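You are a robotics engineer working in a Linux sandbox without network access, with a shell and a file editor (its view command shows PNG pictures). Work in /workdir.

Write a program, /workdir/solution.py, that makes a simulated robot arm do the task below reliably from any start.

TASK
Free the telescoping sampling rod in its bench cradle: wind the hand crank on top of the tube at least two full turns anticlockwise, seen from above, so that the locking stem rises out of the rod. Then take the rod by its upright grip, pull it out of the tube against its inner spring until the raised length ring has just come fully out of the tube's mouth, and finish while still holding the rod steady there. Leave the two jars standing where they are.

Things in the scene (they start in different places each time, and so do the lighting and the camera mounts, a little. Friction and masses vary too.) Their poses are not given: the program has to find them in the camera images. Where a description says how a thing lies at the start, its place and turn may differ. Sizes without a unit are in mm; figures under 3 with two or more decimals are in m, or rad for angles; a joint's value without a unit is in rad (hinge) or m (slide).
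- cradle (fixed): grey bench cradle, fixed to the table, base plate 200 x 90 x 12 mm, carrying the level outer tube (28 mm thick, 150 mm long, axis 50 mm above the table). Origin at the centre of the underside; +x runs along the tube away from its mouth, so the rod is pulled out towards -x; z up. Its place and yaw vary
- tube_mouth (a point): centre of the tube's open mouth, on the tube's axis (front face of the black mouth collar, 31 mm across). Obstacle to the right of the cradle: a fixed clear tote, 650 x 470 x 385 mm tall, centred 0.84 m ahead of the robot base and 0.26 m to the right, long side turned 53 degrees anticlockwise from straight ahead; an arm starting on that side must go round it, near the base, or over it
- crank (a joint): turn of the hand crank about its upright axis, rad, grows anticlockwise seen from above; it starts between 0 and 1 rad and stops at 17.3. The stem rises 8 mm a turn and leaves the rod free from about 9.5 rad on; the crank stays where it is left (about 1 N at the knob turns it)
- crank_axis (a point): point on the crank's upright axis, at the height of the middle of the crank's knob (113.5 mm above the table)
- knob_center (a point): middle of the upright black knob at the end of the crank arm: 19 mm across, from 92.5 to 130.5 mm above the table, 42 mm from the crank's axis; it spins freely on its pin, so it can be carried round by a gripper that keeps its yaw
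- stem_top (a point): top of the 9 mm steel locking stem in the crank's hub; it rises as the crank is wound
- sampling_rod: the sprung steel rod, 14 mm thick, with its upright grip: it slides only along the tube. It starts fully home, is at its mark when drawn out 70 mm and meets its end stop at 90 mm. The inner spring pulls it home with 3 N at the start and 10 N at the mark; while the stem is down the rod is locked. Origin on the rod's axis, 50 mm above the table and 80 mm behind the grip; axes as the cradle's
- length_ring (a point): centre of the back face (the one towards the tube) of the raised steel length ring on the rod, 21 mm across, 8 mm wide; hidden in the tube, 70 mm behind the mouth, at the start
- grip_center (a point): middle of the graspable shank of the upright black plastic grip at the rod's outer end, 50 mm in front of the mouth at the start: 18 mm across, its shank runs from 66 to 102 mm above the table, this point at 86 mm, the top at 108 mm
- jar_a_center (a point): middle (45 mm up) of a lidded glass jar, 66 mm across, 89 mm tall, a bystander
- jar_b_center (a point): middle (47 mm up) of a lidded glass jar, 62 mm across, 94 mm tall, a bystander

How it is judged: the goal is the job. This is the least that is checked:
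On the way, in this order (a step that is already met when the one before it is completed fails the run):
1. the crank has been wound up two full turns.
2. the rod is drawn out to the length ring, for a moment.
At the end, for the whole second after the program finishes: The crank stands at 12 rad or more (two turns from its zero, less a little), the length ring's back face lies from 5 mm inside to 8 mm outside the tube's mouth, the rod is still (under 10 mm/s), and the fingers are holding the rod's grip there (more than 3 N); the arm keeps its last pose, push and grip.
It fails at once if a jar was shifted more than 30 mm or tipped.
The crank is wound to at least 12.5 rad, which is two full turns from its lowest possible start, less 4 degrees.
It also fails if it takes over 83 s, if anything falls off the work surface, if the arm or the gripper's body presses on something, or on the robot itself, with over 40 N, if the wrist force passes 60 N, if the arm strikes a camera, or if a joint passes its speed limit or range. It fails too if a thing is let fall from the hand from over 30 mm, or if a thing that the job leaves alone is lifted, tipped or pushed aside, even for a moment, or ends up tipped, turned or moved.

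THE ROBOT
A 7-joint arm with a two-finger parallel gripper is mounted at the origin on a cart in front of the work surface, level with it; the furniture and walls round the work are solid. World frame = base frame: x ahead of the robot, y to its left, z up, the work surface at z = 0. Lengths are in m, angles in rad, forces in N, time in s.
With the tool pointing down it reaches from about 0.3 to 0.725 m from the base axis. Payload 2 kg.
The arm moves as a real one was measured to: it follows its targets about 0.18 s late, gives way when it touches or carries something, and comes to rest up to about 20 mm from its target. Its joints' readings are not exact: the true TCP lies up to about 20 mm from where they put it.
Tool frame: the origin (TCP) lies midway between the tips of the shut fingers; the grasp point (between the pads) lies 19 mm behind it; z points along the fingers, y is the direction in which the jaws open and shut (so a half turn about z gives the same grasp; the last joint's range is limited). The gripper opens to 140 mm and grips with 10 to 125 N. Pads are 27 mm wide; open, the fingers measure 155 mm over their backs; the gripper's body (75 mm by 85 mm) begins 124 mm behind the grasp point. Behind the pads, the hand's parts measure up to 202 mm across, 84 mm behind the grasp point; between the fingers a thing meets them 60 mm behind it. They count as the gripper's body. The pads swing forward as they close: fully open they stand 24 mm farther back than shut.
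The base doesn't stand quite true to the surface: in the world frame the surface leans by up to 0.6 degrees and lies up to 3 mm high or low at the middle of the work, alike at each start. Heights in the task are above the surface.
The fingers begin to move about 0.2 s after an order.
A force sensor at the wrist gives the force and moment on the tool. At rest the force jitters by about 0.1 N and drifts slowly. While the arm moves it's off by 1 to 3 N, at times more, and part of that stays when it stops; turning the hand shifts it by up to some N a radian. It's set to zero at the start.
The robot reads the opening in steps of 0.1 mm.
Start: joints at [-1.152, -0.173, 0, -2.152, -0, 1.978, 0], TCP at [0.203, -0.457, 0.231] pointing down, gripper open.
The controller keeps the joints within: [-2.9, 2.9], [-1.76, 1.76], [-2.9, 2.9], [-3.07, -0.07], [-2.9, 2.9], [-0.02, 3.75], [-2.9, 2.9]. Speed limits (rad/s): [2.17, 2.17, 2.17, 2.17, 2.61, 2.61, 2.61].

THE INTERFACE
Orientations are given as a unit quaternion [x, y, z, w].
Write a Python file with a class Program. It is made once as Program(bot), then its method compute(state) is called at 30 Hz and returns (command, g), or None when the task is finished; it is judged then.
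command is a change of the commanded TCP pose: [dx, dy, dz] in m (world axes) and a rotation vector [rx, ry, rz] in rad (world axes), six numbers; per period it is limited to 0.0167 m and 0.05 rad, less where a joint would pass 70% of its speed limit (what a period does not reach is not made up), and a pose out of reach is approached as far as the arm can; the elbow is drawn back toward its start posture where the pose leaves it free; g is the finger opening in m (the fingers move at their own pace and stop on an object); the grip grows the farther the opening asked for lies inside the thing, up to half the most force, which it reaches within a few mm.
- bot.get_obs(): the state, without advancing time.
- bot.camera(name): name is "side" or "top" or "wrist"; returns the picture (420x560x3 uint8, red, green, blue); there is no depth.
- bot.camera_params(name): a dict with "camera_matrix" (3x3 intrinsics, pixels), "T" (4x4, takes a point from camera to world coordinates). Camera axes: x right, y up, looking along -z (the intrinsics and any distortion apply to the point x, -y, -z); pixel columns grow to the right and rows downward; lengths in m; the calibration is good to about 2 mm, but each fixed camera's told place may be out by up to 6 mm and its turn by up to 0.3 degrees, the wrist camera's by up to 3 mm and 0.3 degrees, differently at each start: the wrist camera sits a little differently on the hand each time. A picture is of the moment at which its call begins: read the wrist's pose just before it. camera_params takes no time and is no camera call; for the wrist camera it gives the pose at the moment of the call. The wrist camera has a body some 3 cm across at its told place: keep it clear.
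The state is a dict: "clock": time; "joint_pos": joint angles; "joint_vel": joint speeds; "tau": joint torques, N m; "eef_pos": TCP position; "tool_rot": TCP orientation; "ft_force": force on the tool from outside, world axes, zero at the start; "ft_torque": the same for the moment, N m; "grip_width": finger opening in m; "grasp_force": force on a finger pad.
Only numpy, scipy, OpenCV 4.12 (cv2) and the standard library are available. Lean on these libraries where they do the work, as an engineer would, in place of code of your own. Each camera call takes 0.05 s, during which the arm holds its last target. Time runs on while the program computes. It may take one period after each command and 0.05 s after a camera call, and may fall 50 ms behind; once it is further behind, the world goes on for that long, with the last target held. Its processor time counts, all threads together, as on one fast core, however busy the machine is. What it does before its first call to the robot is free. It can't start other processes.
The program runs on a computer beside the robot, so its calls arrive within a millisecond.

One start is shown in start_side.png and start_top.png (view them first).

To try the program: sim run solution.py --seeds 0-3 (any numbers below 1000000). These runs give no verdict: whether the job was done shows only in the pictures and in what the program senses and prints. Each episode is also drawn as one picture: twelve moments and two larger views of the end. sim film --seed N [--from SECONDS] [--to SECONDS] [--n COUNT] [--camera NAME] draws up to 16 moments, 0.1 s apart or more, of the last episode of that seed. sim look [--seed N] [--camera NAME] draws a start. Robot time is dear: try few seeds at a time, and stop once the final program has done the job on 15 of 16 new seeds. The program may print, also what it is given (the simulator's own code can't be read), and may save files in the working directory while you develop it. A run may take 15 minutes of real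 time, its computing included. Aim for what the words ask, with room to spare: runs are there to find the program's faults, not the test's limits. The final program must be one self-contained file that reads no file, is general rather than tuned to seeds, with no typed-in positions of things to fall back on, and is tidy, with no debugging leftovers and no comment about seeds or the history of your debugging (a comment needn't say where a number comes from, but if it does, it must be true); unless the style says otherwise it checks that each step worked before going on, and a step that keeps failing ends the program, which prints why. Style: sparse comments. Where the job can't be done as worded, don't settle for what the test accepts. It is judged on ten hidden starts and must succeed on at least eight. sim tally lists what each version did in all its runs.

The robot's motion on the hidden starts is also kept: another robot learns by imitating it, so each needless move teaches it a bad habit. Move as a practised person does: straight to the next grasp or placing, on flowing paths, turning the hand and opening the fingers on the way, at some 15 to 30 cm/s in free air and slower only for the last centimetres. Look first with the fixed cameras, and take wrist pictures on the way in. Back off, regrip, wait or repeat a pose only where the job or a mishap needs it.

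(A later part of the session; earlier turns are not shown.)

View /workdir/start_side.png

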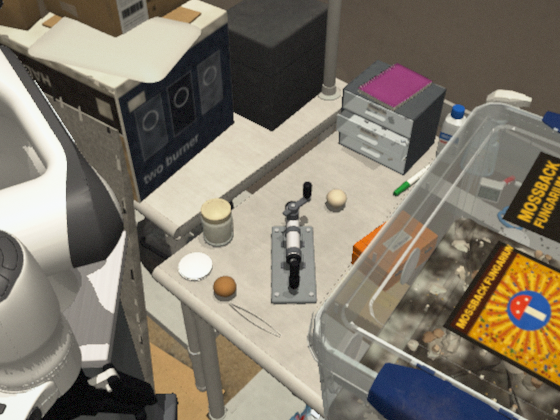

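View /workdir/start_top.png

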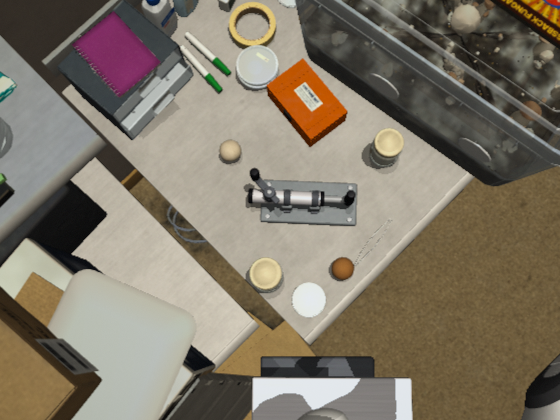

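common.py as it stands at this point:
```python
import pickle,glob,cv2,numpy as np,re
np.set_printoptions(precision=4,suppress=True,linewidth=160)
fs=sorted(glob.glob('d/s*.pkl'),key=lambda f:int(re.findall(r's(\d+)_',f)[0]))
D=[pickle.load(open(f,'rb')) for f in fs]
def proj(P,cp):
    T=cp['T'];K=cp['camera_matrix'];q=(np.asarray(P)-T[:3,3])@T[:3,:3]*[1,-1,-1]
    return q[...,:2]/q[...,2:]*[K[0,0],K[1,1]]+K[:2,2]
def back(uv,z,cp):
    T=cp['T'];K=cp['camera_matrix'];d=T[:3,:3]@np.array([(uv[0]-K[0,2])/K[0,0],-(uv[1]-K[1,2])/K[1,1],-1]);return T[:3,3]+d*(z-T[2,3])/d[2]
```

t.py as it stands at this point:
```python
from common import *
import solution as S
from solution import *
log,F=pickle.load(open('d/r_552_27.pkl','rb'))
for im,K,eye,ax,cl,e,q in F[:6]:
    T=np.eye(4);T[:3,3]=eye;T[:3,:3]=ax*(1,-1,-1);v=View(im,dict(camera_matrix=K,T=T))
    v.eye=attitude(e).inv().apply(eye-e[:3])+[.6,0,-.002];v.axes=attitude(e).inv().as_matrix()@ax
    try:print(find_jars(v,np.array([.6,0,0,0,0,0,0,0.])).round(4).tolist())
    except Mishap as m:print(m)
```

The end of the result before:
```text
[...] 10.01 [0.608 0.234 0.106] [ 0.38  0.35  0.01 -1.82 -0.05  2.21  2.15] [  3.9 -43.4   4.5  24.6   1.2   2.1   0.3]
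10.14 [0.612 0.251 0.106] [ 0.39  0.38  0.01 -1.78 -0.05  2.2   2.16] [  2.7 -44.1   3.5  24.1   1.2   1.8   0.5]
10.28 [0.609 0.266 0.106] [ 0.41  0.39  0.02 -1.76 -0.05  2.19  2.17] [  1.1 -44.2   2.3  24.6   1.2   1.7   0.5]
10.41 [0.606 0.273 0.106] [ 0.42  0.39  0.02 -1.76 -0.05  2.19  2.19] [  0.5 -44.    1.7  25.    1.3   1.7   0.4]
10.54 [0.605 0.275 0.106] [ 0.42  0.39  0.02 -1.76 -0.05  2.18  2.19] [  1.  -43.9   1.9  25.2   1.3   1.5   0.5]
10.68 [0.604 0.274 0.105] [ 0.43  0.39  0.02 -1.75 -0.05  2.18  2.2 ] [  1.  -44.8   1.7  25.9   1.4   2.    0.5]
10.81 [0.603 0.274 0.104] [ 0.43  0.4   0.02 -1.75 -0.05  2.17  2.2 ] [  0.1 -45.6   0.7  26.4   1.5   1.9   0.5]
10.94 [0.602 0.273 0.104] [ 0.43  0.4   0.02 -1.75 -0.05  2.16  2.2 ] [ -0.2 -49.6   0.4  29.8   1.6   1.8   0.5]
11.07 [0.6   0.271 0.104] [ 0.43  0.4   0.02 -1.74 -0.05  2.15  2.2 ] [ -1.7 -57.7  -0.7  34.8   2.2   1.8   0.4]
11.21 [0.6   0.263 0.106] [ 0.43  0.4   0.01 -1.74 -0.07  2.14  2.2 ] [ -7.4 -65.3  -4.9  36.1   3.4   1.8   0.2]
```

```bash
cd /workdir; cat > t.py <<'E'
from common import *
g=lambda im:(255*(im/255.)**.7).astype(np.uint8)
a=cv2.resize(g(D[4]['top'][0])[:,:280,::-1],None,fx=3,fy=3,interpolation=cv2.INTER_CUBIC)
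b=cv2.resize(g(D[4]['side'][0])[:,:360,::-1],None,fx=3,fy=3,interpolation=cv2.INTER_CUBIC)
cv2.imwrite('z.png',np.hstack([a,b]))
# shelf height from parallax between starts, after registering each picture on the table plane
from scipy.optimize import least_squares
sift=cv2.SIFT_create();C=[]
for d in D:
    im=cv2.cvtColor(d['top'][0],cv2.COLOR_RGB2GRAY)
    e=cv2.Canny(cv2.GaussianBlur(d['top'][0],(0,0),.8),30,70)
    print(d['top'][1]['T'][:3,3],back((120,152),.5,D[0]['top'][1]).round(3),proj(back((120,152),.5,D[0]['top'][1]),d['top'][1]))
    u,v=proj(back((120,152),.5,D[0]['top'][1]),d['top'][1]).round().astype(int)
    z=cv2.resize(g(d['top'][0])[v-25:v+25,u-25:u+25,::-1],None,fx=6,fy=6,interpolation=cv2.INTER_CUBIC);cv2.circle(z,(153,153),3,(0,0,255),-1);C.append(z)
cv2.imwrite('z2.png',np.vstack([np.hstack(C[i:i+6]) for i in(0,6)]))
E
python3 t.py
```

View /workdir/z.png

View /workdir/z2.png

```text
[0.2236 0.1194 1.3805] [0.494 0.335 0.5  ] [120. 152.]
[0.2234 0.1087 1.3761] [0.494 0.335 0.5  ] [106.5048 136.7448]
[0.2094 0.1013 1.4049] [0.494 0.335 0.5  ] [113.0859 148.4965]
[0.2247 0.1008 1.3999] [0.494 0.335 0.5  ] [112.3176 146.6586]
[0.1998 0.1072 1.4025] [0.494 0.335 0.5  ] [112.0157 150.7107]
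[0.2256 0.1069 1.3727] [0.494 0.335 0.5  ] [100.5831 165.1999]
[0.2075 0.0884 1.4035] [0.494 0.335 0.5  ] [109.0957 135.4022]
[0.2247 0.1176 1.3728] [0.494 0.335 0.5  ] [ 98.705  140.8678]
[0.1987 0.1136 1.3943] [0.494 0.335 0.5  ] [104.6164 161.2468]
[0.1974 0.1024 1.3997] [0.494 0.335 0.5  ] [128.7228 132.9388]
[0.2123 0.1035 1.4064] [0.494 0.335 0.5  ] [102.9256 148.7499]
[0.2009 0.1056 1.3738] [0.494 0.335 0.5  ] [113.3774 142.7416]
```

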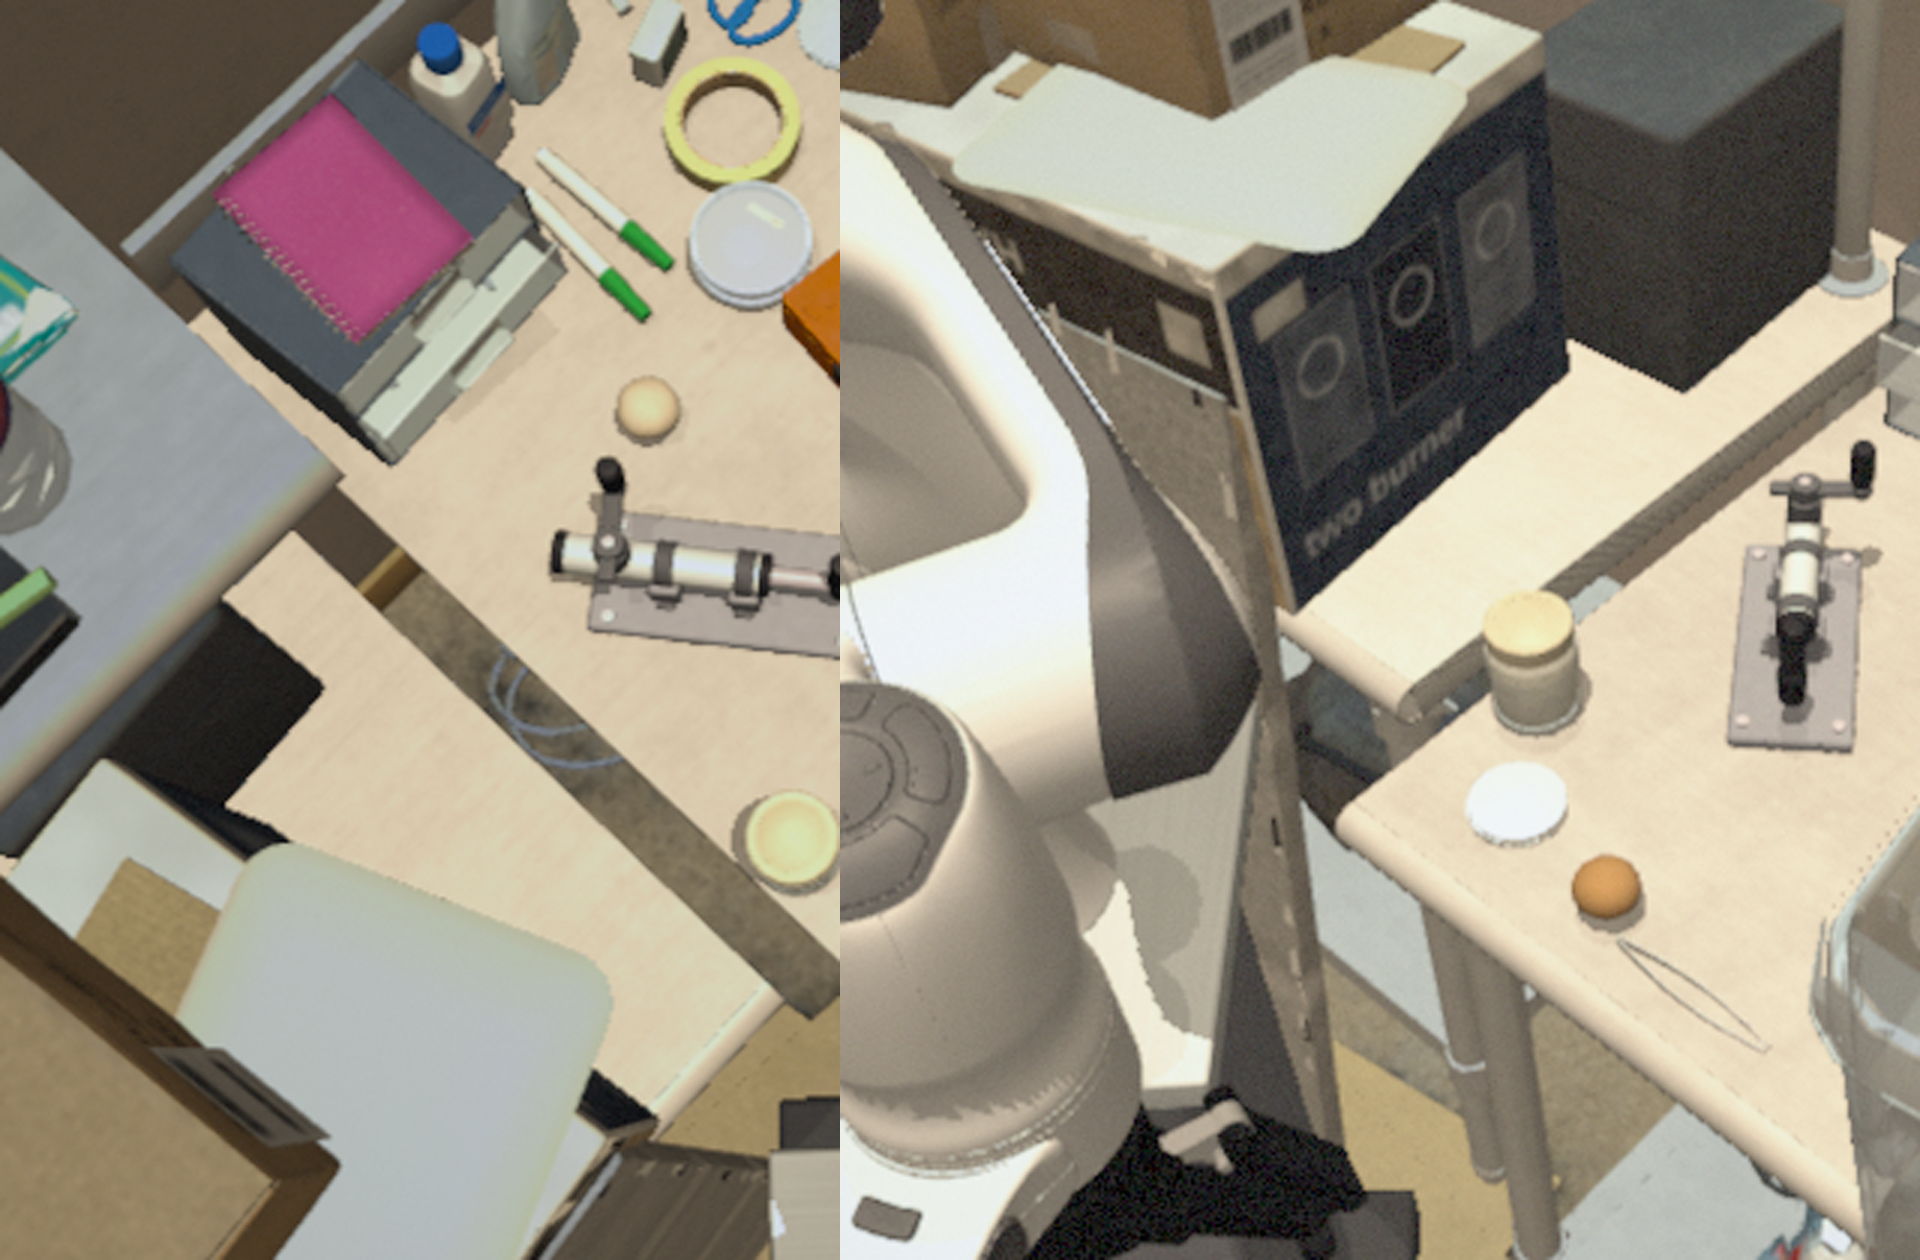

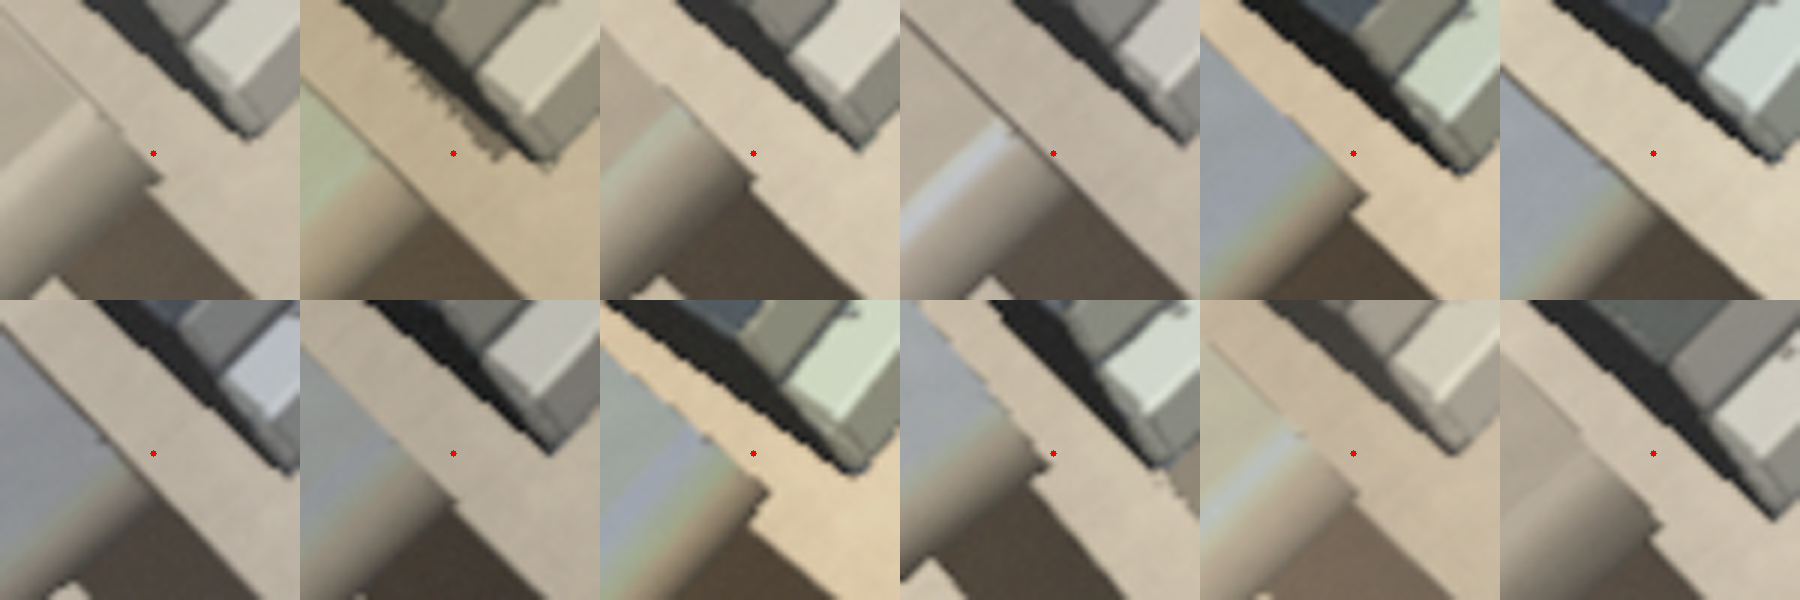

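```bash
cd /workdir; cat > clr.py <<'E'
from common import *
import sys
from scipy.spatial.transform import Rotation as R
DH=[(0,.333,0),(0,0,-1),(0,.316,1),(.0825,0,1),(-.0825,.384,-1),(0,0,1),(.088,0,1)]
def frames(q):
    T=np.eye(4);F=[]
    for (a,d,s),t in zip(DH,q):
        al=s*np.pi/2;ca,sa,c,s_=np.cos(al),np.sin(al),np.cos(t),np.sin(t)
        T=T@np.array([[c,-s_,0,a],[s_*ca,c*ca,-sa,-sa*d],[s_*sa,c*sa,ca,ca*d],[0,0,0,1]]);F.append(T)
    return F
def spheres(q):
    F=frames(q);S=[]
    def cap(i,a,b,r):
        for u in np.linspace(0,1,6):S.append(np.r_[(F[i]@np.r_[np.array(a)*(1-u)+u*np.array(b),1])[:3],r])
    cap(4,(0,-.0,0),(0,.082,0),.052);cap(4,(0,.085,0),(0,.06,-.2),.035);cap(4,(0,0,-.2),(0,0,-.384),.06);cap(3,(0,0,-.06),(0,0,.06),.065);cap(2,(0,0,0),(0,0,-.316),.065)
    cap(6,(0,0,-.04),(0,0,.09),.048);cap(6,(0,0,.1),(0,0,.21),.05);cap(6,(-.075,0,.128),(-.075,0,.128),.025);cap(6,(0,-.05,.25),(0,.05,.25),.025);cap(6,(.04,.04,.08),(.04,.04,.08),.03)
    return np.array(S)
def box(S,c,ang,lo,hi):
    q=R.from_euler('z',-ang).apply(S[:,:3]-c);d=np.maximum(lo-q,q-hi)
    return (np.linalg.norm(np.maximum(d,0),axis=1)+np.minimum(d.max(1),0)-S[:,3]).min()
def clear(q,off=0):
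    S=spheres(q);S[:,:3]-=off
    return np.array([box(S,np.array([.483,.335,0]),np.radians(42),np.array([0,0,.49]),np.array([1,1,.8])),box(S,np.array([.84,-.26,0]),np.radians(53),np.array([-.325,-.235,0]),np.array([.325,.235,.385])),box(S,np.array([.275,.225,0]),np.radians(70),np.array([0,0,0]),np.array([.3,.4,.42]))])
if __name__=='__main__':
  def tri(a,b):
    A=np.zeros((3,3));B=np.zeros(3)
    for uv,c in((a,'top'),(b,'side')):
        cp=D[4][c][1];o=cp['T'][:3,3];d=back(uv,0,cp)-o;d/=np.linalg.norm(d);M=np.eye(3)-np.outer(d,d);A+=M;B+=M@o
    return np.linalg.solve(A,B)
  if len(sys.argv)<2:print('sheet',tri((201,325),(168,82)),tri((90,282),(208,32)),'box',tri((218,375),(125,92)),tri((35,253),(233,12)),'side table',tri((260,330),(192,235)))
  for f in sys.argv[1:] or glob.glob('d/r_*'):
    log,F=pickle.load(open(f,'rb'));off=F[1][5][:3]-F[0][5][:3];C=np.array([clear(l[0]['joint_pos'],off) for l in log[::2]])
    print(f,'shelf,tote,box',C.min(0).round(3),'at',[round(log[2*i][0]['clock'],1) for i in C.argmin(0)])
E
python3 clr.py
```

```text
sheet [0.2539 0.231  0.3379] [0.3271 0.408  0.336 ] box [0.176  0.2055 0.3374] [0.379  0.5013 0.3276] side table [ 0.26   0.149 -0.008]
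d/r_473_132.pkl shelf,tote,box [ 0.009  0.145 -0.001] at [7.7, 1.0, 6.0]
d/r_545_174.pkl shelf,tote,box [-0.002  0.131  0.031] at [11.5, 16.0, 6.9]
d/r_526_46.pkl shelf,tote,box [0.057 0.085 0.068] at [10.0, 13.6, 5.8]
d/r_503_81.pkl shelf,tote,box [ 0.065  0.058 -0.008] at [7.4, 13.9, 5.7]
d/r_577_111.pkl shelf,tote,box [0.007 0.091 0.091] at [11.3, 15.6, 6.3]
d/r_532_151.pkl shelf,tote,box [-0.     0.12   0.023] at [8.2, 14.2, 8.5]
d/r_552_27.pkl shelf,tote,box [0.078 0.055 0.075] at [10.1, 13.6, 5.8]
```

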